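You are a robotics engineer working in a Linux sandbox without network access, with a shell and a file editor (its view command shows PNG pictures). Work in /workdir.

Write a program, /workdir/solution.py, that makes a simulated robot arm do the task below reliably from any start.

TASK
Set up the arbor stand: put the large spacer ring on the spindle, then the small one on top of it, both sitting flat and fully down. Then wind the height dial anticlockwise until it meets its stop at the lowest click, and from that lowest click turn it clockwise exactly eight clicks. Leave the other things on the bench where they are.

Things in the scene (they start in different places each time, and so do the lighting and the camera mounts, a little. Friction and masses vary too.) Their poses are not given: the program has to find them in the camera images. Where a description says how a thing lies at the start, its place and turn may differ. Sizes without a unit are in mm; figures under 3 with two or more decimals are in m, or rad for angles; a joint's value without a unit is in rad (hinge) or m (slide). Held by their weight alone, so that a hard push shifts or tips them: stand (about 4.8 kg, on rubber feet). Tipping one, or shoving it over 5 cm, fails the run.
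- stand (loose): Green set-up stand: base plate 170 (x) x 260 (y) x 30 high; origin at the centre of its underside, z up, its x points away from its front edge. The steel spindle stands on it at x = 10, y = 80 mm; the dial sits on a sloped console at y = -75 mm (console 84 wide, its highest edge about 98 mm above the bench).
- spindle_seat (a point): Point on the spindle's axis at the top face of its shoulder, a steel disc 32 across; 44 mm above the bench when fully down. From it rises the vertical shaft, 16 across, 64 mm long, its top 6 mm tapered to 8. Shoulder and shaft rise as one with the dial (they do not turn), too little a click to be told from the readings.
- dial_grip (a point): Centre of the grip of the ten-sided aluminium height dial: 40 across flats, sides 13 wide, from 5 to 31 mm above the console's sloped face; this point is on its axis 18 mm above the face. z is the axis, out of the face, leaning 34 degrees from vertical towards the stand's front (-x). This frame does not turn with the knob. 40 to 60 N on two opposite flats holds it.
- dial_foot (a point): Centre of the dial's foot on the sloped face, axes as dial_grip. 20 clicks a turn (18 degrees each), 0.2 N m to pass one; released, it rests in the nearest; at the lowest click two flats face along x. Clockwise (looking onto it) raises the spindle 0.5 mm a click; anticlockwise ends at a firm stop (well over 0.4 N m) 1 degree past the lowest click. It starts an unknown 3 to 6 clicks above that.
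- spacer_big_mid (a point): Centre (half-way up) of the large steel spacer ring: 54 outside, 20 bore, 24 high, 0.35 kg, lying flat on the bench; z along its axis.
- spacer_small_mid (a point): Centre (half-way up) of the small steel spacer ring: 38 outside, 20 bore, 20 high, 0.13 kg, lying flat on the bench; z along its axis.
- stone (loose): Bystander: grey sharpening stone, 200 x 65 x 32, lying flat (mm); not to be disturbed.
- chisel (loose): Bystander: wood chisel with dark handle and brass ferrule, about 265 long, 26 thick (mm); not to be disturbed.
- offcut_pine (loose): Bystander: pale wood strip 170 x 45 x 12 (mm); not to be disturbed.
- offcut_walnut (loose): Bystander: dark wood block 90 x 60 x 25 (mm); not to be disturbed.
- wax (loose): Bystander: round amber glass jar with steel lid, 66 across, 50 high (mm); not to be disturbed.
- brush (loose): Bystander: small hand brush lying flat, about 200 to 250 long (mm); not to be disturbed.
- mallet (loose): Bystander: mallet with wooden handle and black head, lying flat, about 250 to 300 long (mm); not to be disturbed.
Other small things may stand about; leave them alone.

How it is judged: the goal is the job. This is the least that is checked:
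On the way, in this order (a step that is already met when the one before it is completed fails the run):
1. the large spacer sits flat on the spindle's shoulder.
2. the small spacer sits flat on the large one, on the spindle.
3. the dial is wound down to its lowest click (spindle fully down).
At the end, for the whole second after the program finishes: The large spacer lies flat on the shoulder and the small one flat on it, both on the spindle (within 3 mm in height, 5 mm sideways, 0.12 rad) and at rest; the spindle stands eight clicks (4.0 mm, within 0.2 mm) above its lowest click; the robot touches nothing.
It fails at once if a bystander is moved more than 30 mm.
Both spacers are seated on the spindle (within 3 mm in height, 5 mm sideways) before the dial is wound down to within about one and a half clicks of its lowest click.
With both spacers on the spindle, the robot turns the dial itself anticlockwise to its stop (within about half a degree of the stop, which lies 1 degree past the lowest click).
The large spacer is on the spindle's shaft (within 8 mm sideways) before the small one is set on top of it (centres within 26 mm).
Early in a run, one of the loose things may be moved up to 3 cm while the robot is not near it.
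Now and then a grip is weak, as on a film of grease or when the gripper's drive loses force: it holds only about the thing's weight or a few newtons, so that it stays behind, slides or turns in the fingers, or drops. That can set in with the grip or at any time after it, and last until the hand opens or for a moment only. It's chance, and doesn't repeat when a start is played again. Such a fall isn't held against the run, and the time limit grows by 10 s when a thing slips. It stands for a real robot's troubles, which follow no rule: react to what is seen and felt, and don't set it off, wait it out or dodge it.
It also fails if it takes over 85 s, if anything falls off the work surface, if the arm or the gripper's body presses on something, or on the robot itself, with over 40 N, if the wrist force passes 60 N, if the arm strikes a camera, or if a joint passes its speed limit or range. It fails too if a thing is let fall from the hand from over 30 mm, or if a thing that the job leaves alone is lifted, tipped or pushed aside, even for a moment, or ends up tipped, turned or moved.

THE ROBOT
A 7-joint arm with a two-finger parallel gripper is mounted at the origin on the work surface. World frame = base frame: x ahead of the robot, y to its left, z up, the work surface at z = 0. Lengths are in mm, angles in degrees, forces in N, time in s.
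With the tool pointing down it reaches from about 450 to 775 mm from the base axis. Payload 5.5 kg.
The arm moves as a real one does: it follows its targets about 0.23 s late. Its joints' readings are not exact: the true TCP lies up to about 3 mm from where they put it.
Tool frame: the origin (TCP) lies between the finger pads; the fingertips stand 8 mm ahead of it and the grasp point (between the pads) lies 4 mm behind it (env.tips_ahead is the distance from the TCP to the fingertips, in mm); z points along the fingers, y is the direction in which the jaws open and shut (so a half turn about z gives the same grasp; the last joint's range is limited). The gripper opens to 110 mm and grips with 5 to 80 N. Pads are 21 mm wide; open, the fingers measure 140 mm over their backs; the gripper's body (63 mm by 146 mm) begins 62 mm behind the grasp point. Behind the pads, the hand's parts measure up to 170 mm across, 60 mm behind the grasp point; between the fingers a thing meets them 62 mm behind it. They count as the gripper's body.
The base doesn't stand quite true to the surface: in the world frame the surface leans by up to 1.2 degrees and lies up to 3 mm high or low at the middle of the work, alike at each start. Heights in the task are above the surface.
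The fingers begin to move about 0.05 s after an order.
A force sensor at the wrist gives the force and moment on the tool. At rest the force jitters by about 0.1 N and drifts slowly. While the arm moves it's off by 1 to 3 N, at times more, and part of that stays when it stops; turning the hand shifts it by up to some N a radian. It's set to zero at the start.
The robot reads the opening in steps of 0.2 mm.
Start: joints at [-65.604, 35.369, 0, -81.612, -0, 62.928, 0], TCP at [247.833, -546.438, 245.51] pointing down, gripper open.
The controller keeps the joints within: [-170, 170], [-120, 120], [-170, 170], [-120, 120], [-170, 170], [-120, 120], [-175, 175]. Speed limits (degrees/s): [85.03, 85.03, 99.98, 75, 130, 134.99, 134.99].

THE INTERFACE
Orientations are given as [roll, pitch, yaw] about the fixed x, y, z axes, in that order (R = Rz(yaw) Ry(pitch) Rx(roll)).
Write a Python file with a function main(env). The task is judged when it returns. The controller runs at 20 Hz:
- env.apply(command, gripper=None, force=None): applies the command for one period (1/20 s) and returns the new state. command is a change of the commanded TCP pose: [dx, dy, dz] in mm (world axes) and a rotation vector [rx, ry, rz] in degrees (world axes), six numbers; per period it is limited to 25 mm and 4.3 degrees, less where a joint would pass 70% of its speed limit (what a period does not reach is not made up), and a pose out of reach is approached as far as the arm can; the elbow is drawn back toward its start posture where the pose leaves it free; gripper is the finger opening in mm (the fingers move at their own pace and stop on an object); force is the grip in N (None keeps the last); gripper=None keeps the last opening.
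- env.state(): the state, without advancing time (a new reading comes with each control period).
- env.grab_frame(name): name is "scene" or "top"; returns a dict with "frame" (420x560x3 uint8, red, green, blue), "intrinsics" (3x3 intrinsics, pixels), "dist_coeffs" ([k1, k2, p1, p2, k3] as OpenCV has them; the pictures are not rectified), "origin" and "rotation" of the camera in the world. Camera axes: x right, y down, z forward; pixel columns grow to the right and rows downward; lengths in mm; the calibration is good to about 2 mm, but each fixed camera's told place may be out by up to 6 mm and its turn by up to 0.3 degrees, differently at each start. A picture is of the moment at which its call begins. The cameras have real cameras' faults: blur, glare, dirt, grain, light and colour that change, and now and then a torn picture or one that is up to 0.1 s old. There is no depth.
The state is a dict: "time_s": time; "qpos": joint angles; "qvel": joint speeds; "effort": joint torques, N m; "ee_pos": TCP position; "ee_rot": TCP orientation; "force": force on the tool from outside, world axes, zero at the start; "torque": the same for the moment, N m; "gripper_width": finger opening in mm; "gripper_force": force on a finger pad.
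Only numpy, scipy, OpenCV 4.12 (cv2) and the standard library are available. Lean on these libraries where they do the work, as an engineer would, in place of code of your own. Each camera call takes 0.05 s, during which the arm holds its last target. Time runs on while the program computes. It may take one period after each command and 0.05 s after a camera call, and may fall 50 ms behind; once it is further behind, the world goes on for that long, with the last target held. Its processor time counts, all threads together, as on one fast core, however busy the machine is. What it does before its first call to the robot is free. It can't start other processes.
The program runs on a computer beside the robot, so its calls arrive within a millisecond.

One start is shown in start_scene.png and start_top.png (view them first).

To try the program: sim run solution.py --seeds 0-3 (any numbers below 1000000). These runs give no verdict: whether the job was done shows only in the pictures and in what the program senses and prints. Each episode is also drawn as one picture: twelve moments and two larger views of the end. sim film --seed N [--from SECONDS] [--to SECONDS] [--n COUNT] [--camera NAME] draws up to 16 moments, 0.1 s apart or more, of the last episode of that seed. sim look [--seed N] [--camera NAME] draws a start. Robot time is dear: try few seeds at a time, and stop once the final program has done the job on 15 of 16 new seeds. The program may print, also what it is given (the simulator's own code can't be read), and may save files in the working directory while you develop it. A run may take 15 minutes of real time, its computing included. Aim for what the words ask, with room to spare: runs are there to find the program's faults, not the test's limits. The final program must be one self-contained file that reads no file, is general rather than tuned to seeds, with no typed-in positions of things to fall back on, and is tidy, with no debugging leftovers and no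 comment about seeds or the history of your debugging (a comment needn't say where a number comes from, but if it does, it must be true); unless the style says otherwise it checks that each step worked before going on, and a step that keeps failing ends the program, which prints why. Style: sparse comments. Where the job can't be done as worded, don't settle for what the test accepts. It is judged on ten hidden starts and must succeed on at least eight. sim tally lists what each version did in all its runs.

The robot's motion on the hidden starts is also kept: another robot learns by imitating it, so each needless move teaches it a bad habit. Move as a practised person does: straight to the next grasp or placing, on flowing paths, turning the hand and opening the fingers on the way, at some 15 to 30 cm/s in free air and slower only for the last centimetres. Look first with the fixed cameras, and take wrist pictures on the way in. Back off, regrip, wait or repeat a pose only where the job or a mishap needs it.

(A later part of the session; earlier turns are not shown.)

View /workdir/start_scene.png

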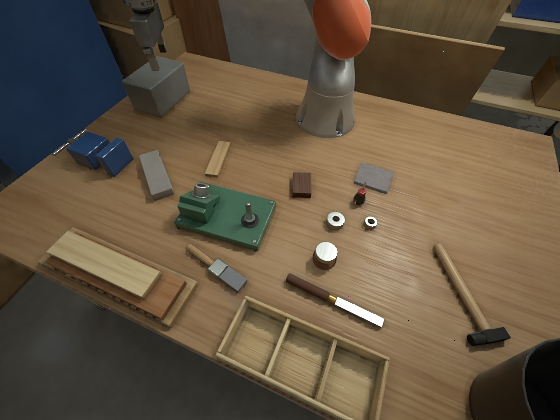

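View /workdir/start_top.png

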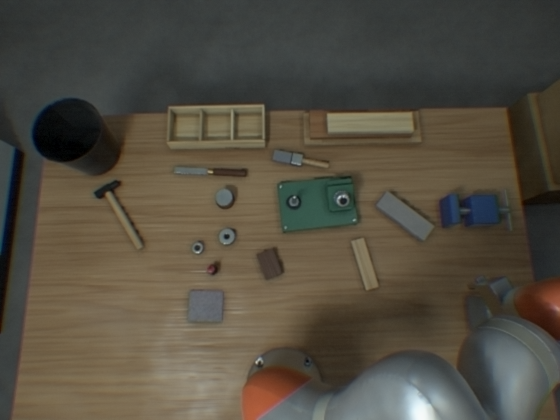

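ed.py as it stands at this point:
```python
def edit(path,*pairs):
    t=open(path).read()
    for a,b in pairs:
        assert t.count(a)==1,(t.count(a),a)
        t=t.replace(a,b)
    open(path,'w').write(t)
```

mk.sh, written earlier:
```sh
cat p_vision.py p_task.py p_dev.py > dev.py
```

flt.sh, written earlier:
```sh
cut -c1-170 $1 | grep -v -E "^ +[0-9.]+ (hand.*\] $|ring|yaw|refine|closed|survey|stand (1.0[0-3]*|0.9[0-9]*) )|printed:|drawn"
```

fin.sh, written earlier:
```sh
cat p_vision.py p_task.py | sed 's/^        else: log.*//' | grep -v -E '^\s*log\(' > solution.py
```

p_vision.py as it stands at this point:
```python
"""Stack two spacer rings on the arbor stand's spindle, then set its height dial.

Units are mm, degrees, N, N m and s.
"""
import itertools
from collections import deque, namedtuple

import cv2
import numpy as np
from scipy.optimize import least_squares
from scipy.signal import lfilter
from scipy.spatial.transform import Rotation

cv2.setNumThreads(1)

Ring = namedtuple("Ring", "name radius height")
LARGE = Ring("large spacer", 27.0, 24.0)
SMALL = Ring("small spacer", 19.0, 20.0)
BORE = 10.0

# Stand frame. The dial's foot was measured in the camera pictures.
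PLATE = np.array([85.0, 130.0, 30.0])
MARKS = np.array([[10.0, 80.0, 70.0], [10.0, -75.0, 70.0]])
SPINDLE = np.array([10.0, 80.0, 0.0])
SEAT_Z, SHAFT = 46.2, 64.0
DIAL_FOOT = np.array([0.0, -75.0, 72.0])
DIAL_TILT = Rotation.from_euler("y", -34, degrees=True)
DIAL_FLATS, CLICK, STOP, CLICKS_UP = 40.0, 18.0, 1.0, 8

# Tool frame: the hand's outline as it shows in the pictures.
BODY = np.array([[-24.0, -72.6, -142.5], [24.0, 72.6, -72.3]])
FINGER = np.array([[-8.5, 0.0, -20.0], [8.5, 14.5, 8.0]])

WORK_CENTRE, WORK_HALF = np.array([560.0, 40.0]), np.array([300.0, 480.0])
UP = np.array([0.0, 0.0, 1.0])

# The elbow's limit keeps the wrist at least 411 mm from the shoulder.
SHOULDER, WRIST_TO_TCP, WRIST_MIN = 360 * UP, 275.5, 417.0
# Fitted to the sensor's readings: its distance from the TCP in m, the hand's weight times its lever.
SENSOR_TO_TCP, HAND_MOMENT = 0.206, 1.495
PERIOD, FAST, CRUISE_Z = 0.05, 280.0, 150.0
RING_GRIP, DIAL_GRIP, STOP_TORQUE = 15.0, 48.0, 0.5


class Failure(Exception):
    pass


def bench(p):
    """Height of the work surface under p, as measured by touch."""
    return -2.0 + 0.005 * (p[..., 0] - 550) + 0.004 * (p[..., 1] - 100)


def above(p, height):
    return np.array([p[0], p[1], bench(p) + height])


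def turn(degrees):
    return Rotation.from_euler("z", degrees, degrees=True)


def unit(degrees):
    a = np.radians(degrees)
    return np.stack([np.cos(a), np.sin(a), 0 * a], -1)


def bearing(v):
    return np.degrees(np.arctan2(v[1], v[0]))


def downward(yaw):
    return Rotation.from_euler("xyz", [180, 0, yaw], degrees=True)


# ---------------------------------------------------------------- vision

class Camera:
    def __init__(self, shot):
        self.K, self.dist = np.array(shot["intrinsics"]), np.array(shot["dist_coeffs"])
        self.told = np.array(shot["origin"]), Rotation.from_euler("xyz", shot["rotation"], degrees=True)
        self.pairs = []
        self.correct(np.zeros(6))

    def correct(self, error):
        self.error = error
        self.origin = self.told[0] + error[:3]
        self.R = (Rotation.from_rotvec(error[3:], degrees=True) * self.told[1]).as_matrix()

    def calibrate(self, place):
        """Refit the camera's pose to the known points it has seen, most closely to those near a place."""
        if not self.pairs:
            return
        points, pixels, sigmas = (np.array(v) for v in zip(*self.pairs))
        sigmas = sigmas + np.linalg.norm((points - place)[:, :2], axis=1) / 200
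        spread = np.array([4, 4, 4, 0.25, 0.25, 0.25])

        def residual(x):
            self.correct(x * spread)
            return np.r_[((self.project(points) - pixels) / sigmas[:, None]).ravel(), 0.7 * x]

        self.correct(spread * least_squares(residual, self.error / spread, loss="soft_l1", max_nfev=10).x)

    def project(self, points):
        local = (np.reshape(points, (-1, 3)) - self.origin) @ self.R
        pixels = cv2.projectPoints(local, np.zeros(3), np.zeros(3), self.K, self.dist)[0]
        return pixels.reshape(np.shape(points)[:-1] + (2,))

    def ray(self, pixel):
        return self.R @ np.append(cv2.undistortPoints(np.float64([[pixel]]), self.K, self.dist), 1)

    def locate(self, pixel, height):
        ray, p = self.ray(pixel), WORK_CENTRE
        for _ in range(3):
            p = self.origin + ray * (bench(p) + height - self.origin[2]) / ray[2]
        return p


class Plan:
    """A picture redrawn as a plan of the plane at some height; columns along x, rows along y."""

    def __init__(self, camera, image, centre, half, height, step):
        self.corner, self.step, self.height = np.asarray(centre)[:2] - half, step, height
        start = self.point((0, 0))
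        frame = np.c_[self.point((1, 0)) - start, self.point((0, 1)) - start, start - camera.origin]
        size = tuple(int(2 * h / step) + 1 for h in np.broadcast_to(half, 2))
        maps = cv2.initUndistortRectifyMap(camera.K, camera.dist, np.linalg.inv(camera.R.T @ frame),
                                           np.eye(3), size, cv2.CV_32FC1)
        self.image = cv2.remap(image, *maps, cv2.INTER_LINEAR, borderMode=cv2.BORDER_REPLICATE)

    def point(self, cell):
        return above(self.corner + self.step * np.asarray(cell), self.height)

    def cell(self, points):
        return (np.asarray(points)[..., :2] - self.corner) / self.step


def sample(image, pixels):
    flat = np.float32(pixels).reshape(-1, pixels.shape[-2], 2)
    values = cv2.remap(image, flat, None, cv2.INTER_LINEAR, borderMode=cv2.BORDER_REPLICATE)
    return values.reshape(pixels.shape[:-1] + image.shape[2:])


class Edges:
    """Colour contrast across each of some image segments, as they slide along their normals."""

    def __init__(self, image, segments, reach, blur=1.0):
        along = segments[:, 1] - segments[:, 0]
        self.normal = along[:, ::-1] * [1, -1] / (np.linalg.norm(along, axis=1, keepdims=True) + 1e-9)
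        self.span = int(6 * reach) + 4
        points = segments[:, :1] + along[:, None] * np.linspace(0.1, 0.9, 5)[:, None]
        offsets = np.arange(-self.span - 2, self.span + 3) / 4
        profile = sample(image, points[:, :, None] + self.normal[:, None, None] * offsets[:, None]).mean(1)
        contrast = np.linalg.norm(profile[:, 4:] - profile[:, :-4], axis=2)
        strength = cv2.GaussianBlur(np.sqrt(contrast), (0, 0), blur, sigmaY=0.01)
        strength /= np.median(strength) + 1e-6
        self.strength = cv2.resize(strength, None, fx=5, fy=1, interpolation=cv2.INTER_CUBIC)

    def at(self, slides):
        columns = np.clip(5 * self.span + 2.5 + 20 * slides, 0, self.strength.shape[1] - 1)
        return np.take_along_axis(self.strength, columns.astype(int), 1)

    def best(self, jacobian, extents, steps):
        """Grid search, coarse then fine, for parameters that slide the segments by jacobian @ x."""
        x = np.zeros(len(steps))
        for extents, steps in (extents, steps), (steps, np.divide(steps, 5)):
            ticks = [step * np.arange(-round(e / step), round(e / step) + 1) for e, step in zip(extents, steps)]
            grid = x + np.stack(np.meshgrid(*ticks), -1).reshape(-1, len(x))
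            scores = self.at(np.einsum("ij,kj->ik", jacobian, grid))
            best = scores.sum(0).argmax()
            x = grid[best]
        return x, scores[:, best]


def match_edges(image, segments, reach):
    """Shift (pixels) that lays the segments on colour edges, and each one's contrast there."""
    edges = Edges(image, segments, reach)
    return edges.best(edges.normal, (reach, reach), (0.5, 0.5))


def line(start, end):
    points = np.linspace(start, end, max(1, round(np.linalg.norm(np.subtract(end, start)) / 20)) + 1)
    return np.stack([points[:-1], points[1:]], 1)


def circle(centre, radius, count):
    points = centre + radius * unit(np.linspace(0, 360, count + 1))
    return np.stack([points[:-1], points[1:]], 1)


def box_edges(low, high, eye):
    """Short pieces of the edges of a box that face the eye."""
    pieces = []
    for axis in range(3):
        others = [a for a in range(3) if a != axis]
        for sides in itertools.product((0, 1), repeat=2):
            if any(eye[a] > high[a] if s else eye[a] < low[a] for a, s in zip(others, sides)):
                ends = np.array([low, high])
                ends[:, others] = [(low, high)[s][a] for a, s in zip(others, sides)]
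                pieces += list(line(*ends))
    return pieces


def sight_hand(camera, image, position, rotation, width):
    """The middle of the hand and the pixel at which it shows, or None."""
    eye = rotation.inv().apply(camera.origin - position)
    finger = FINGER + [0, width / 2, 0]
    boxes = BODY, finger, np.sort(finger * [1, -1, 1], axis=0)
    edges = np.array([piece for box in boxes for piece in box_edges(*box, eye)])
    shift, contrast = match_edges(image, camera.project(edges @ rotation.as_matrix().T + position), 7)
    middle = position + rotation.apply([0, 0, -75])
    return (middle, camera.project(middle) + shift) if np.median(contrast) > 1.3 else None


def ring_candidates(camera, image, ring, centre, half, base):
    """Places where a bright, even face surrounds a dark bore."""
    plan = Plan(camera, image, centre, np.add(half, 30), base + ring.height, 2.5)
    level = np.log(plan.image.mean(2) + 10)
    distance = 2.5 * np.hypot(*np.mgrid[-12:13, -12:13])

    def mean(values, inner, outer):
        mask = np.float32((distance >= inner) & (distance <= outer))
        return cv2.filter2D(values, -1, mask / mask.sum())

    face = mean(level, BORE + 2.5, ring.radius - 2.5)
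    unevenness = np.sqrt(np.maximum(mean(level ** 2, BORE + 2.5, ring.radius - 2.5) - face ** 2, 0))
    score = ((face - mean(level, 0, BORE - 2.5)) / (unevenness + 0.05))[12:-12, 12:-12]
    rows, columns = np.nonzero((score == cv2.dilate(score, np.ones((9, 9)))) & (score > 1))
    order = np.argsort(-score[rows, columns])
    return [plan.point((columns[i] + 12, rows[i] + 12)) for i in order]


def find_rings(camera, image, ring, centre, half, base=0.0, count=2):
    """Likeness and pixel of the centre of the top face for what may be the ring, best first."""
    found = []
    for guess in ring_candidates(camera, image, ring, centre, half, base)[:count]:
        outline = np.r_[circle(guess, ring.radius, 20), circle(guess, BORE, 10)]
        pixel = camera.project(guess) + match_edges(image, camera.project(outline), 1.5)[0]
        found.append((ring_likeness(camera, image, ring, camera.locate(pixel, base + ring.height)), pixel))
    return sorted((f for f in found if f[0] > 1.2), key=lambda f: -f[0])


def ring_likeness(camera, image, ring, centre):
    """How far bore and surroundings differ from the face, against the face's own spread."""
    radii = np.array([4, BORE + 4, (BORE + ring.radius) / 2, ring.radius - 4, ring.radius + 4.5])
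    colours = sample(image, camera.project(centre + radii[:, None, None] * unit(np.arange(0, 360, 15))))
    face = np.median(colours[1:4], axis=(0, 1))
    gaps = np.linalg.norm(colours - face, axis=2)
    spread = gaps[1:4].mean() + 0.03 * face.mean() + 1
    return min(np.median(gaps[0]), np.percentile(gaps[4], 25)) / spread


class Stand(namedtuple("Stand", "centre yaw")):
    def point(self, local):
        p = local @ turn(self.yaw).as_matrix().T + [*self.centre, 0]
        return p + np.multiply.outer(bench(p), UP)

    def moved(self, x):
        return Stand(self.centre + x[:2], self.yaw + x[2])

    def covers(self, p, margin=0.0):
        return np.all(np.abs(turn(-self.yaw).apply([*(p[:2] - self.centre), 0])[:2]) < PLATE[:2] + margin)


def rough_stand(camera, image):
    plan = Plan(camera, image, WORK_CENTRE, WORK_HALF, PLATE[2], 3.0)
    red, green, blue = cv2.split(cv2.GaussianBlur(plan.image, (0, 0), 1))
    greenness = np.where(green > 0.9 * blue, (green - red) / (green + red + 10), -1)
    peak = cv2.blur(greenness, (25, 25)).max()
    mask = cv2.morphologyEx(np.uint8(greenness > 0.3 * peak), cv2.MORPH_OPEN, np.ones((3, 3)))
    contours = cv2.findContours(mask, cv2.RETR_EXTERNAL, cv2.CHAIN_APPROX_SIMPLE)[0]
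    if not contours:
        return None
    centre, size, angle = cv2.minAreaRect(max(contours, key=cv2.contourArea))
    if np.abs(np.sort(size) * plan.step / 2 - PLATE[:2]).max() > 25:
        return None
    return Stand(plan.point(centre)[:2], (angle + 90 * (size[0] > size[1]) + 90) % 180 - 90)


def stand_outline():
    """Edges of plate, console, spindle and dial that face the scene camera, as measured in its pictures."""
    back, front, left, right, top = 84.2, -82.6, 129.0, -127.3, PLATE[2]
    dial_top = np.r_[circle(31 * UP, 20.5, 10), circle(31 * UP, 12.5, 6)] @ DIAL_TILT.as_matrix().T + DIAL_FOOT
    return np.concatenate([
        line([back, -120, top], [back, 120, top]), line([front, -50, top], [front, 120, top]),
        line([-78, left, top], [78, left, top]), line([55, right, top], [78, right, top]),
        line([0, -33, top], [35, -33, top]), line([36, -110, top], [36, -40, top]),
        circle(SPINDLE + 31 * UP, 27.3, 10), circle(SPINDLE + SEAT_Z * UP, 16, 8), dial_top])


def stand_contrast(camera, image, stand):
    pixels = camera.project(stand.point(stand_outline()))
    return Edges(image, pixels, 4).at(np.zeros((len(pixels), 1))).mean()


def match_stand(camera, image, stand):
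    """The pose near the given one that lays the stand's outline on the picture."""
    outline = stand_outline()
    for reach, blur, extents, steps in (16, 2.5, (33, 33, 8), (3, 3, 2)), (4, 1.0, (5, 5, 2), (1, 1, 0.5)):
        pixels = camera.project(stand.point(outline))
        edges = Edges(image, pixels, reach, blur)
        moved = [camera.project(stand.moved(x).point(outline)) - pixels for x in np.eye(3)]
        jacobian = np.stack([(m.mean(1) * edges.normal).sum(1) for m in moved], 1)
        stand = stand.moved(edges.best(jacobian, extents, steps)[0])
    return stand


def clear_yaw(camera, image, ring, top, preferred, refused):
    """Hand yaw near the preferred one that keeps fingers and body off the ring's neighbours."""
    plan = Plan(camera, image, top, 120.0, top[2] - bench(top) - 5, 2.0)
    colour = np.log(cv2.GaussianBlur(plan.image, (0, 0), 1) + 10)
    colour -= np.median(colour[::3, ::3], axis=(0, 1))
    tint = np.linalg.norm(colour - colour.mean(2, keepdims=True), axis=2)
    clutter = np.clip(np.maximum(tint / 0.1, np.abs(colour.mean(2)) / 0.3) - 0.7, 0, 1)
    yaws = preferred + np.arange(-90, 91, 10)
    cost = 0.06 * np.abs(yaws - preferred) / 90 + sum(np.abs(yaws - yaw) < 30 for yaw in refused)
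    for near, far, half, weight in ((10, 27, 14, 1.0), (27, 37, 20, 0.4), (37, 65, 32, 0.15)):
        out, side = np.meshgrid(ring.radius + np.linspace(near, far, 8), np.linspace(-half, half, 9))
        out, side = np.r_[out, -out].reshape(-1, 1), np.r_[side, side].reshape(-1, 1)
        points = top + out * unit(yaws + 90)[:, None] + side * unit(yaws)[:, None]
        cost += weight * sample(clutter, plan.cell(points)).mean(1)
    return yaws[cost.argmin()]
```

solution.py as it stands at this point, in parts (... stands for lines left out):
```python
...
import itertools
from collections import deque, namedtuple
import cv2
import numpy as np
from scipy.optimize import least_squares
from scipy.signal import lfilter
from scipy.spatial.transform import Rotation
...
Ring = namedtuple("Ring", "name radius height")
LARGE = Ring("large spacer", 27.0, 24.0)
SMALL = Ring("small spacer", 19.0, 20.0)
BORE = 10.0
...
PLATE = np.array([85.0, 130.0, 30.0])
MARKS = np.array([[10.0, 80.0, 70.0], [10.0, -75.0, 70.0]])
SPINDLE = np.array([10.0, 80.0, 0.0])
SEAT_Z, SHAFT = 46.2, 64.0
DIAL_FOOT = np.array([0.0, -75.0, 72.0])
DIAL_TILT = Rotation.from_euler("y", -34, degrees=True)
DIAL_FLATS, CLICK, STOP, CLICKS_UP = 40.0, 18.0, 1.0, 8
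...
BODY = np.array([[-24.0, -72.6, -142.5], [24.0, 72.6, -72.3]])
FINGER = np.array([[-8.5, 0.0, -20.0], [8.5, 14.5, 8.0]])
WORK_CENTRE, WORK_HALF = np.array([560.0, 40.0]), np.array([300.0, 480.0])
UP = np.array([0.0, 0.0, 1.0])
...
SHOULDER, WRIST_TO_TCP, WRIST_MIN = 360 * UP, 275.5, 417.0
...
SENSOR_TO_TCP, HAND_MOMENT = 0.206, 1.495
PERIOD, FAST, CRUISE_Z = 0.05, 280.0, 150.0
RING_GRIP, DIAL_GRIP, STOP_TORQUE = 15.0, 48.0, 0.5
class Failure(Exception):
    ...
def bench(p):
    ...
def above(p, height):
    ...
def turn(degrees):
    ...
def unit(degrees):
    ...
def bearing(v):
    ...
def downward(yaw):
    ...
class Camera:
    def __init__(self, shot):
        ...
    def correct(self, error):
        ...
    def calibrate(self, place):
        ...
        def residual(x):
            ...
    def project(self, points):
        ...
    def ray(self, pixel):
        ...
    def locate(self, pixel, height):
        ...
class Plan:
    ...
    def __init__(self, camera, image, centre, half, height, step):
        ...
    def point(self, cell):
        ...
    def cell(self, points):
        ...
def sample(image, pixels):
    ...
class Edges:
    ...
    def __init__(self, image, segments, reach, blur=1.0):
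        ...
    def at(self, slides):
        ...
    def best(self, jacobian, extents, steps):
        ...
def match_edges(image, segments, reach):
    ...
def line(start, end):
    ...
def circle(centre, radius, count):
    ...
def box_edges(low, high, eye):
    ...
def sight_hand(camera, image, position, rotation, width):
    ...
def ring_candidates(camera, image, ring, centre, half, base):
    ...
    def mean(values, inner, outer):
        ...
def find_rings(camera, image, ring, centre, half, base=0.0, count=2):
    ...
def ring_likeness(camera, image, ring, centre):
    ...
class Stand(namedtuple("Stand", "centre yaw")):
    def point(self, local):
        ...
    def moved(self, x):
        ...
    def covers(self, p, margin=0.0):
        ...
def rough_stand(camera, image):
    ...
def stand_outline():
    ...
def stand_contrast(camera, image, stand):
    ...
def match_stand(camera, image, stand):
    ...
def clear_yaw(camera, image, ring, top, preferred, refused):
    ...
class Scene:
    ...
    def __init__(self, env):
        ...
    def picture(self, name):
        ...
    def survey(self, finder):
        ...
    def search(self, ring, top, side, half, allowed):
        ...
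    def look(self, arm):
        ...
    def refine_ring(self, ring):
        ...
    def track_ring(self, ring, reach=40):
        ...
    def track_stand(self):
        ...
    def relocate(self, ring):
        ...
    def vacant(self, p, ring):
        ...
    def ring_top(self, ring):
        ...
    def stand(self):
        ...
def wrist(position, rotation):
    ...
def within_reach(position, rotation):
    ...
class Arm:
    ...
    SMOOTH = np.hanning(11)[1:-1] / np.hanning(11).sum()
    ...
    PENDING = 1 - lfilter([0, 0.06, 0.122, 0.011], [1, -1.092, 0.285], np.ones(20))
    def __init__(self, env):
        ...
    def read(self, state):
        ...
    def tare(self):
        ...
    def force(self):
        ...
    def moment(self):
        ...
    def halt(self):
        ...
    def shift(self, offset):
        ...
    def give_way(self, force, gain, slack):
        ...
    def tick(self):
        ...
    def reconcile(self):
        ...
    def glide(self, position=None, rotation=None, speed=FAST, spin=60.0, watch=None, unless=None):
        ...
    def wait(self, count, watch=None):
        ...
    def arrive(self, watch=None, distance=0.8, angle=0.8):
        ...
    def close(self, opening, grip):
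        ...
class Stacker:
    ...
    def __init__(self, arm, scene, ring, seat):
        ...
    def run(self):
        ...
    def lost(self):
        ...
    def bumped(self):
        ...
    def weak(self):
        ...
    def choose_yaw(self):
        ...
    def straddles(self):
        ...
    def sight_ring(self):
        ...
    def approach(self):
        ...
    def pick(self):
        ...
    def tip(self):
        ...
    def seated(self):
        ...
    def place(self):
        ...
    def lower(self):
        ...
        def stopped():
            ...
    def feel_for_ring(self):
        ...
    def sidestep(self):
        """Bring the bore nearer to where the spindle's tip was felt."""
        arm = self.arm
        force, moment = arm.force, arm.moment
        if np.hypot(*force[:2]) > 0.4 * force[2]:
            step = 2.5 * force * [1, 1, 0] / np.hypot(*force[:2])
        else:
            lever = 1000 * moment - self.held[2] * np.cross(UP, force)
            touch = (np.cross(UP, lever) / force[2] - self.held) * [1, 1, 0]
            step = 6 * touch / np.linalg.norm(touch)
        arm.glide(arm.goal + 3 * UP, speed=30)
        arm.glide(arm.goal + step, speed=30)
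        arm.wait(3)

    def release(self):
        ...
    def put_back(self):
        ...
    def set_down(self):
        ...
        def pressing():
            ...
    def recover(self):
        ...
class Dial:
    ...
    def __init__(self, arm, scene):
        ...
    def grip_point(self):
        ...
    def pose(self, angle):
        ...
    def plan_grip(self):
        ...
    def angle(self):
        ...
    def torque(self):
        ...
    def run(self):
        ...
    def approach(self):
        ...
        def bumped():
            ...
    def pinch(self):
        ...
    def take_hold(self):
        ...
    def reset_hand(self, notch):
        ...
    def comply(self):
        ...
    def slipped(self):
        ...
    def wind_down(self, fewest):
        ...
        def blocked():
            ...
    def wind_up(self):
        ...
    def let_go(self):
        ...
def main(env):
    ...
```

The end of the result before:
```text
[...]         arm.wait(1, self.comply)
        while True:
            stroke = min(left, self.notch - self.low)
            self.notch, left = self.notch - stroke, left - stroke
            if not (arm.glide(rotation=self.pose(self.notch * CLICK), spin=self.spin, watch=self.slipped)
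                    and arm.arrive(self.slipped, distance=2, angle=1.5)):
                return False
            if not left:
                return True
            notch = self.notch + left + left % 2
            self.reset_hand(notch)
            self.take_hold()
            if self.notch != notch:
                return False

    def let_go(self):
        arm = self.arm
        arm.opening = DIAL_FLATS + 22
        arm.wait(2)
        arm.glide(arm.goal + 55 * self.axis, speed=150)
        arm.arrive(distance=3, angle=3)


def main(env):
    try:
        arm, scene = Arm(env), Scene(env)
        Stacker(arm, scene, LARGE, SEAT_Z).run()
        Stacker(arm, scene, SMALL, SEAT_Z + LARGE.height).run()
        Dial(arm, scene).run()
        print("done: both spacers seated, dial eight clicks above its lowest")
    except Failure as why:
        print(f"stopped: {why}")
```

```bash
cd /workdir; python3 - <<'E'
from ed import edit
edit('p_vision.py',
("# Stand frame. The dial's foot was measured in the camera pictures.\n","# Stand frame. The dial's foot was measured in the camera pictures; the marks carry the stand's pose.\n"),
("at least 411 mm","at least 410 mm"),
("WORK_CENTRE, WORK_HALF = ","# The part of the bench that is searched.\nWORK_CENTRE, WORK_HALF = "))
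edit('p_task.py',("        arm.glide(arm.goal + 3 * UP, speed=30)","        arm.glide(arm.goal + 3 * UP, speed=30)"))
E
sh mk.sh; cp dev.py injA.py; cat >> injA.py <<'E'
_tip=Stacker.tip
Stacker.tip=lambda s:_tip(s)+(np.array([0,7.5,0]) if s.ring is LARGE else np.array([-5.,0,0]))
_ap=Rec.apply;S={'n':0}
def ap(s,c,g=None,f=None):
    st=s.e.state()
    if S['n']==0 and st['gripper_force']>10 and abs(st['gripper_width']-37)<2 and st['ee_pos'][2]>25: S['n']=1;print('INJECT weak')
    if S['n']==1:
        f=5
        if g>40: S['n']=2
    return _ap(s,c,g,f)
Rec.apply=ap
Dial.run=lambda s:None
E
cp dev.py injB.py; cat >> injB.py <<'E'
_ap=Rec.apply;S={'n':0,'m':0}
def ap(s,c,g=None,f=None):
    st=s.e.state();p=st['ee_pos']
    if S['n']==0 and st['gripper_force']>10 and abs(st['gripper_width']-54)<2 and p[2]>130 and p[1]<-5: S['n']=1;print('INJECT drop',p)
    if 0<S['n']<4: S['n']+=1;g=66
    if S['m']==0 and st['gripper_force']>10 and abs(st['gripper_width']-37)<2 and 125<p[2]<135 and p[1]<50: S['m']=1;print('INJECT drop',p)
    if 0<S['m']<4: S['m']+=1;g=50
    return _ap(s,c,g,f)
Rec.apply=ap
Dial.run=lambda s:None
E
sim run injA.py --seeds 13,14 > out.txt; sh flt.sh out.txt;  sim run injB.py --seeds 13,14 > out2.txt; sh flt.sh out2.txt; grep drawn out.txt out2.txt
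```

```text
seed 13: ran (23.85 s, 0.2 s of it while the program computed)
  peaks (forces smoothed over 0.04 s; joint_speed as a share of its limit): {'wrist_N': 15.32, 'joint_speed': 0.51}
    6.05 held [  0.25  -0.02 -14.  ] [ 0.31  0.7  10.17]
    6.10 stand 1.0021946 [-0.21  0.01] 0.07
    8.85 stand 1.00177 [-0.18  0.11] -0.12
    8.85 correction [ 1.04 -0.28  0.  ]
    9.55 contact True [ 0.08 -0.59 -3.59] 60.41 [ -0.63 -10.38  10.61] [-0.21  0.01 -0.01] 53.54
    9.55 sidestep [-0.15 -2.5   0.  ]
    12.40 contact True [ -0.17  -3.88 -64.39] -0.39 [-4.54 -1.59 18.84] [-0.2  -0.12 -0.02] 53.54
    large spacer: felt on its seat
    13.95 hand [540.76  71.18 147.57] [-3.   1.3] [ 4.95 -1.92] STALE
    15.65 held [ -0.47  -0.14 -14.  ] [-0.79  0.95  6.01]
    15.70 stand 1.0092336 [-0.39  0.13] 0.24
    INJECT weak
    small spacer: the grip gave way
    17.95 held [ -0.56  -0.17 -14.  ] [-0.95  1.12  5.73]
    18.00 stand 1.0154333 [-0.47  0.49] 0.33
    20.25 stand 1.0135821 [-0.54  0.55] -0.02
    20.25 correction [0.07 0.01 0.  ]
    22.10 contact True [  2.07   0.42 -39.95] 0.05 [ 2.08  2.16 13.56] [-0.07  0.11 -0.02] 37.18
    small spacer: felt on its seat
    22.55 dial plan 0.0 2 16
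    done: both spacers seated, dial eight clicks above its lowest
    saved run 75731 Fmax 16.1 at 12.40 q4 -108.3 q7 44
seed 14: ran (24.13 s, 0.23 s of it while the program computed)
  peaks (forces smoothed over 0.04 s; joint_speed as a share of its limit): {'wrist_N': 16.56, 'joint_speed': 0.36}
    5.19 held [  1.48   0.43 -14.  ] [ 1.57  0.11 10.08]
    5.24 stand 1.0012592 [-0.04  0.42] 0.01
    7.59 stand 1.009732 [0.1  0.53] -0.14
    7.59 correction [-0.11 -2.12 -0.01]
    8.34 contact True [ 0.3  -0.61 -5.67] 58.33 [  2.2  -10.71  13.21] [-0.4  -0.03 -0.02] 53.98
    8.34 sidestep [ 0.5  -2.45  0.  ]
    10.59 contact True [  0.6   -2.8  -63.69] 0.31 [-3.22  1.62 14.91] [-0.18 -0.1  -0.01] 53.98
    large spacer: felt on its seat
    14.49 held [ -0.3    0.01 -14.  ] [-0.27  1.37  6.14]
    14.54 stand 1.0004566 [0.05 0.29] -0.13
    INJECT weak
    small spacer: the grip gave way
    16.79 held [ -0.23   0.01 -14.  ] [-0.24 -0.64  5.74]
    16.84 stand 1.0028158 [ 0.3  -0.49] 0.03
    19.69 correction [0.03 0.15 0.  ]
    20.44 contact True [ 0.38  0.15 -5.98] 34.02 [3.31 4.4  4.58] [-0.15 -0.01  0.01] 37.41
    20.44 sidestep [1.5 2.  0. ]
    22.29 contact True [  2.66   2.28 -38.76] 1.24 [1.18 1.74 6.47] [-0.18  0.04 -0.01] 37.41
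    small spacer: felt on its seat
    22.74 dial plan 0.0 2 16
    done: both spacers seated, dial eight clicks above its lowest
    saved run 75705 Fmax 16.8 at 8.39 q4 -99.5 q7 36
2 run
seed 13: ran (28.63 s, 0.38 s of it while the program computed)
  peaks (forces smoothed over 0.04 s; joint_speed as a share of its limit): {'wrist_N': 10.57, 'joint_speed': 0.52}
    6.05 held [  0.25  -0.02 -14.  ] [ 0.31  0.7  10.17]
    6.10 stand 1.0021946 [-0.21  0.01] 0.07
    INJECT drop [636.98 -10.57 147.17]
    large spacer: it slipped from the fingers
    11.07 relocated 0.0 0.67
    11.07 stand 1.0006816 [-0.1   0.23] 0.01
    14.87 held [  0.41  -0.01 -14.  ] [ 0.4  -0.48 10.06]
    16.97 stand 1.0048561 [-0.12  0.33] -0.11
    16.97 correction [ 0.99 -0.8   0.  ]
    19.07 contact True [  0.05  -0.07 -64.14] -0.14 [-3.14  1.06 14.06] [-0.07 -0.15 -0.  ] 53.54
    large spacer: felt on its seat
    22.37 held [ -0.42  -0.13 -14.  ] [-0.77  1.05  6.14]
    22.42 stand 1.00737 [-0.32  0.28] 0.14
    24.67 stand 1.0080428 [-0.45  0.59] 0.24
    24.67 correction [ 0.07 -0.14 -0.  ]
    INJECT drop [647.42 -37.21 134.27]
    25.17 contact False [-0.26 -0.15  2.32] 42.32 [-0.72  0.83  1.31] [-0.11 -0.1   0.  ] 27.78
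    26.82 feel 37.41
    small spacer: felt on its seat
    27.27 dial plan 0.0 2 16
    done: both spacers seated, dial eight clicks above its lowest
    saved run 76213 Fmax 10.9 at 19.07 q4 -108.3 q7 44
seed 14: ran (30.07 s, 0.17 s of it while the program computed)
  peaks (forces smoothed over 0.04 s; joint_speed as a share of its limit): {'wrist_N': 17.33, 'joint_speed': 0.57}
    5.11 held [  0.48  -0.32 -14.  ] [-0.07 -1.15 10.06]
    5.16 stand 1.0001808 [-0.02  0.12] 0.02
    large spacer: the grip gave way
    7.26 held [  0.41  -0.28 -14.  ] [-0.42 -1.52 10.05]
    INJECT drop [614.61  -6.83 147.92]
    large spacer: it slipped from the fingers
    11.56 relocated 0.0 0.28
    11.62 stand 1.0014814 [-0.04  0.12] 0.04
    15.52 no hand
    15.52 held [  0.     0.03 -14.  ] [ 0.1   0.03 10.1 ]
    17.32 stand 1.0009297 [-1.9   0.71] -1.41
    17.32 correction [ 0.06 -1.46 -0.01]
    19.42 contact True [  0.39   0.53 -63.91] 0.09 [-3.1   3.16 20.12] [-0.17  0.06  0.01] 53.98
    large spacer: felt on its seat
    23.27 held [ -0.29  -0.04 -14.  ] [-0.18 -0.73  6.  ]
    23.32 stand 1.0029888 [ 0.02 -0.11] -0.05
    26.17 correction [-0.03  0.04  0.  ]
    INJECT drop [640.46 -80.41 134.1 ]
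    26.67 contact False [-0.21 -0.12  2.37] 42.37 [-0.33  1.37  0.86] [-0.21 -0.04  0.  ] 27.78
    28.32 feel 38.53
    small spacer: felt on its seat
    28.77 dial plan 0.0 2 16
    done: both spacers seated, dial eight clicks above its lowest
    saved run 76356 Fmax 18.0 at 19.42 q4 -99.4 q7 94
2 run
out.txt:seed 13 drawn, picture: /workdir/pics/film_57_13.png
out.txt:seed 14 drawn, picture: /workdir/pics/film_57_14.png
out2.txt:seed 13 drawn, picture: /workdir/pics/film_59_13.png
out2.txt:seed 14 drawn, picture: /workdir/pics/film_59_14.png
```

View /workdir/pics/film_59_14.png

```bash
cd /workdir; sh fin.sh; grep -c "log(" solution.py; sim run solution.py --seeds 1000-1007 | tee f1.txt | sed 's/(forces smoothed.*limit)//' | grep -v printed:
```

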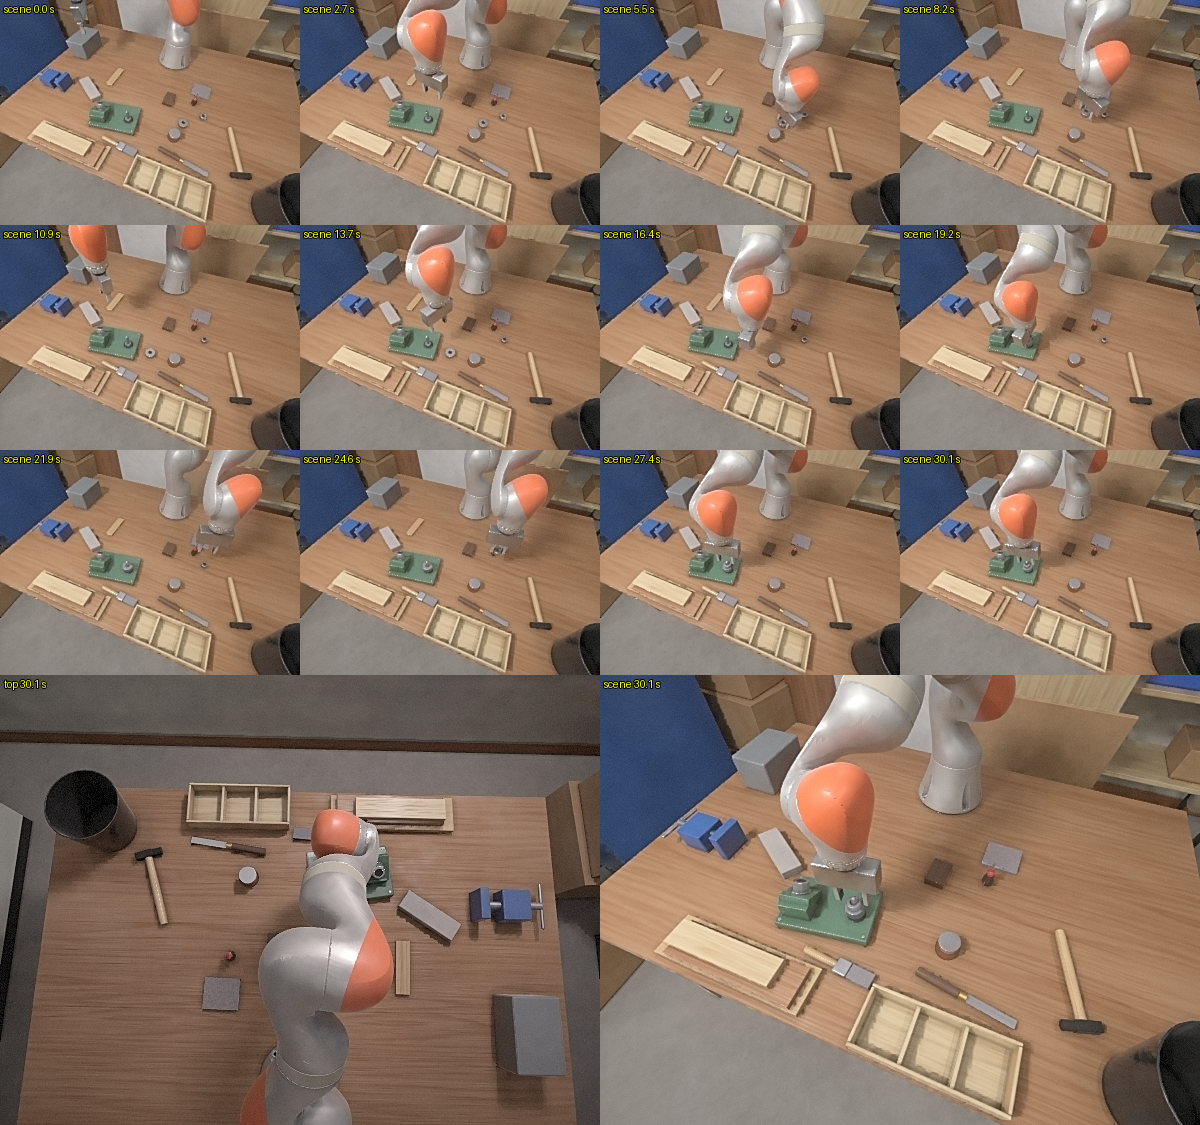

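```text
2
seed 1000: ran (31.96 s, 0.36 s of it while the program computed)
  peaks : {'wrist_N': 14.99, 'joint_speed': 0.49}
    large spacer: felt on its seat
    small spacer: felt on its seat
    dial: stop felt 6 clicks down, at 0.96 N m
    done: both spacers seated, dial eight clicks above its lowest
seed 1001: ran (31.32 s, 0.37 s of it while the program computed)
  peaks : {'wrist_N': 23.01, 'joint_speed': 0.59}
    large spacer: felt on its seat
    small spacer: felt on its seat
    dial: stop felt 4 clicks down, at 0.53 N m
    done: both spacers seated, dial eight clicks above its lowest
seed 1002: ran (31.51 s, 0.36 s of it while the program computed)
  peaks : {'wrist_N': 18.69, 'joint_speed': 0.65}
    large spacer: felt on its seat
    small spacer: felt on its seat
    dial: stop felt 6 clicks down, at 0.76 N m
    done: both spacers seated, dial eight clicks above its lowest
seed 1003: ran (29.72 s, 0.33 s of it while the program computed)
  peaks : {'wrist_N': 17.54, 'joint_speed': 0.64}
    large spacer: felt on its seat
    small spacer: felt on its seat
    dial: stop felt 5 clicks down, at 0.91 N m
    done: both spacers seated, dial eight clicks above its lowest
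seed 1004: ran (31.23 s, 0.13 s of it while the program computed)
  peaks : {'wrist_N': 18.3, 'joint_speed': 0.59}
    large spacer: felt on its seat
    small spacer: felt on its seat
    dial: stop felt 4 clicks down, at 0.90 N m
    done: both spacers seated, dial eight clicks above its lowest
seed 1005: ran (41.01 s, 0.21 s of it while the program computed)
  peaks : {'wrist_N': 22.3, 'joint_speed': 0.47}
    large spacer: the grip gave way
    large spacer: felt on its seat
    small spacer: felt on its seat
    dial: stop felt 4 clicks down, at 0.69 N m
    done: both spacers seated, dial eight clicks above its lowest
seed 1006: ran (41.04 s, 0.14 s of it while the program computed)
  peaks : {'wrist_N': 23.26, 'joint_speed': 0.34}
    large spacer: felt on its seat
    small spacer: felt on its seat
    dial: stop felt 4 clicks down, at 0.51 N m
    done: both spacers seated, dial eight clicks above its lowest
seed 1007: ran (40.25 s, 0.25 s of it while the program computed)
  peaks : {'wrist_N': 21.28, 'joint_speed': 0.67}
    large spacer: felt on its seat
    small spacer: felt on its seat
    dial: stop felt 5 clicks down, at 0.81 N m
    done: both spacers seated, dial eight clicks above its lowest
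seed 1000 drawn, picture: /workdir/pics/film_67_1000.png
seed 1001 drawn, picture: /workdir/pics/film_67_1001.png
seed 1002 drawn, picture: /workdir/pics/film_67_1002.png
seed 1003 drawn, picture: /workdir/pics/film_67_1003.png
seed 1004 drawn, picture: /workdir/pics/film_67_1004.png
seed 1005 drawn, picture: /workdir/pics/film_67_1005.png
seed 1006 drawn, picture: /workdir/pics/film_67_1006.png
seed 1007 drawn, picture: /workdir/pics/film_67_1007.png
8 run
```

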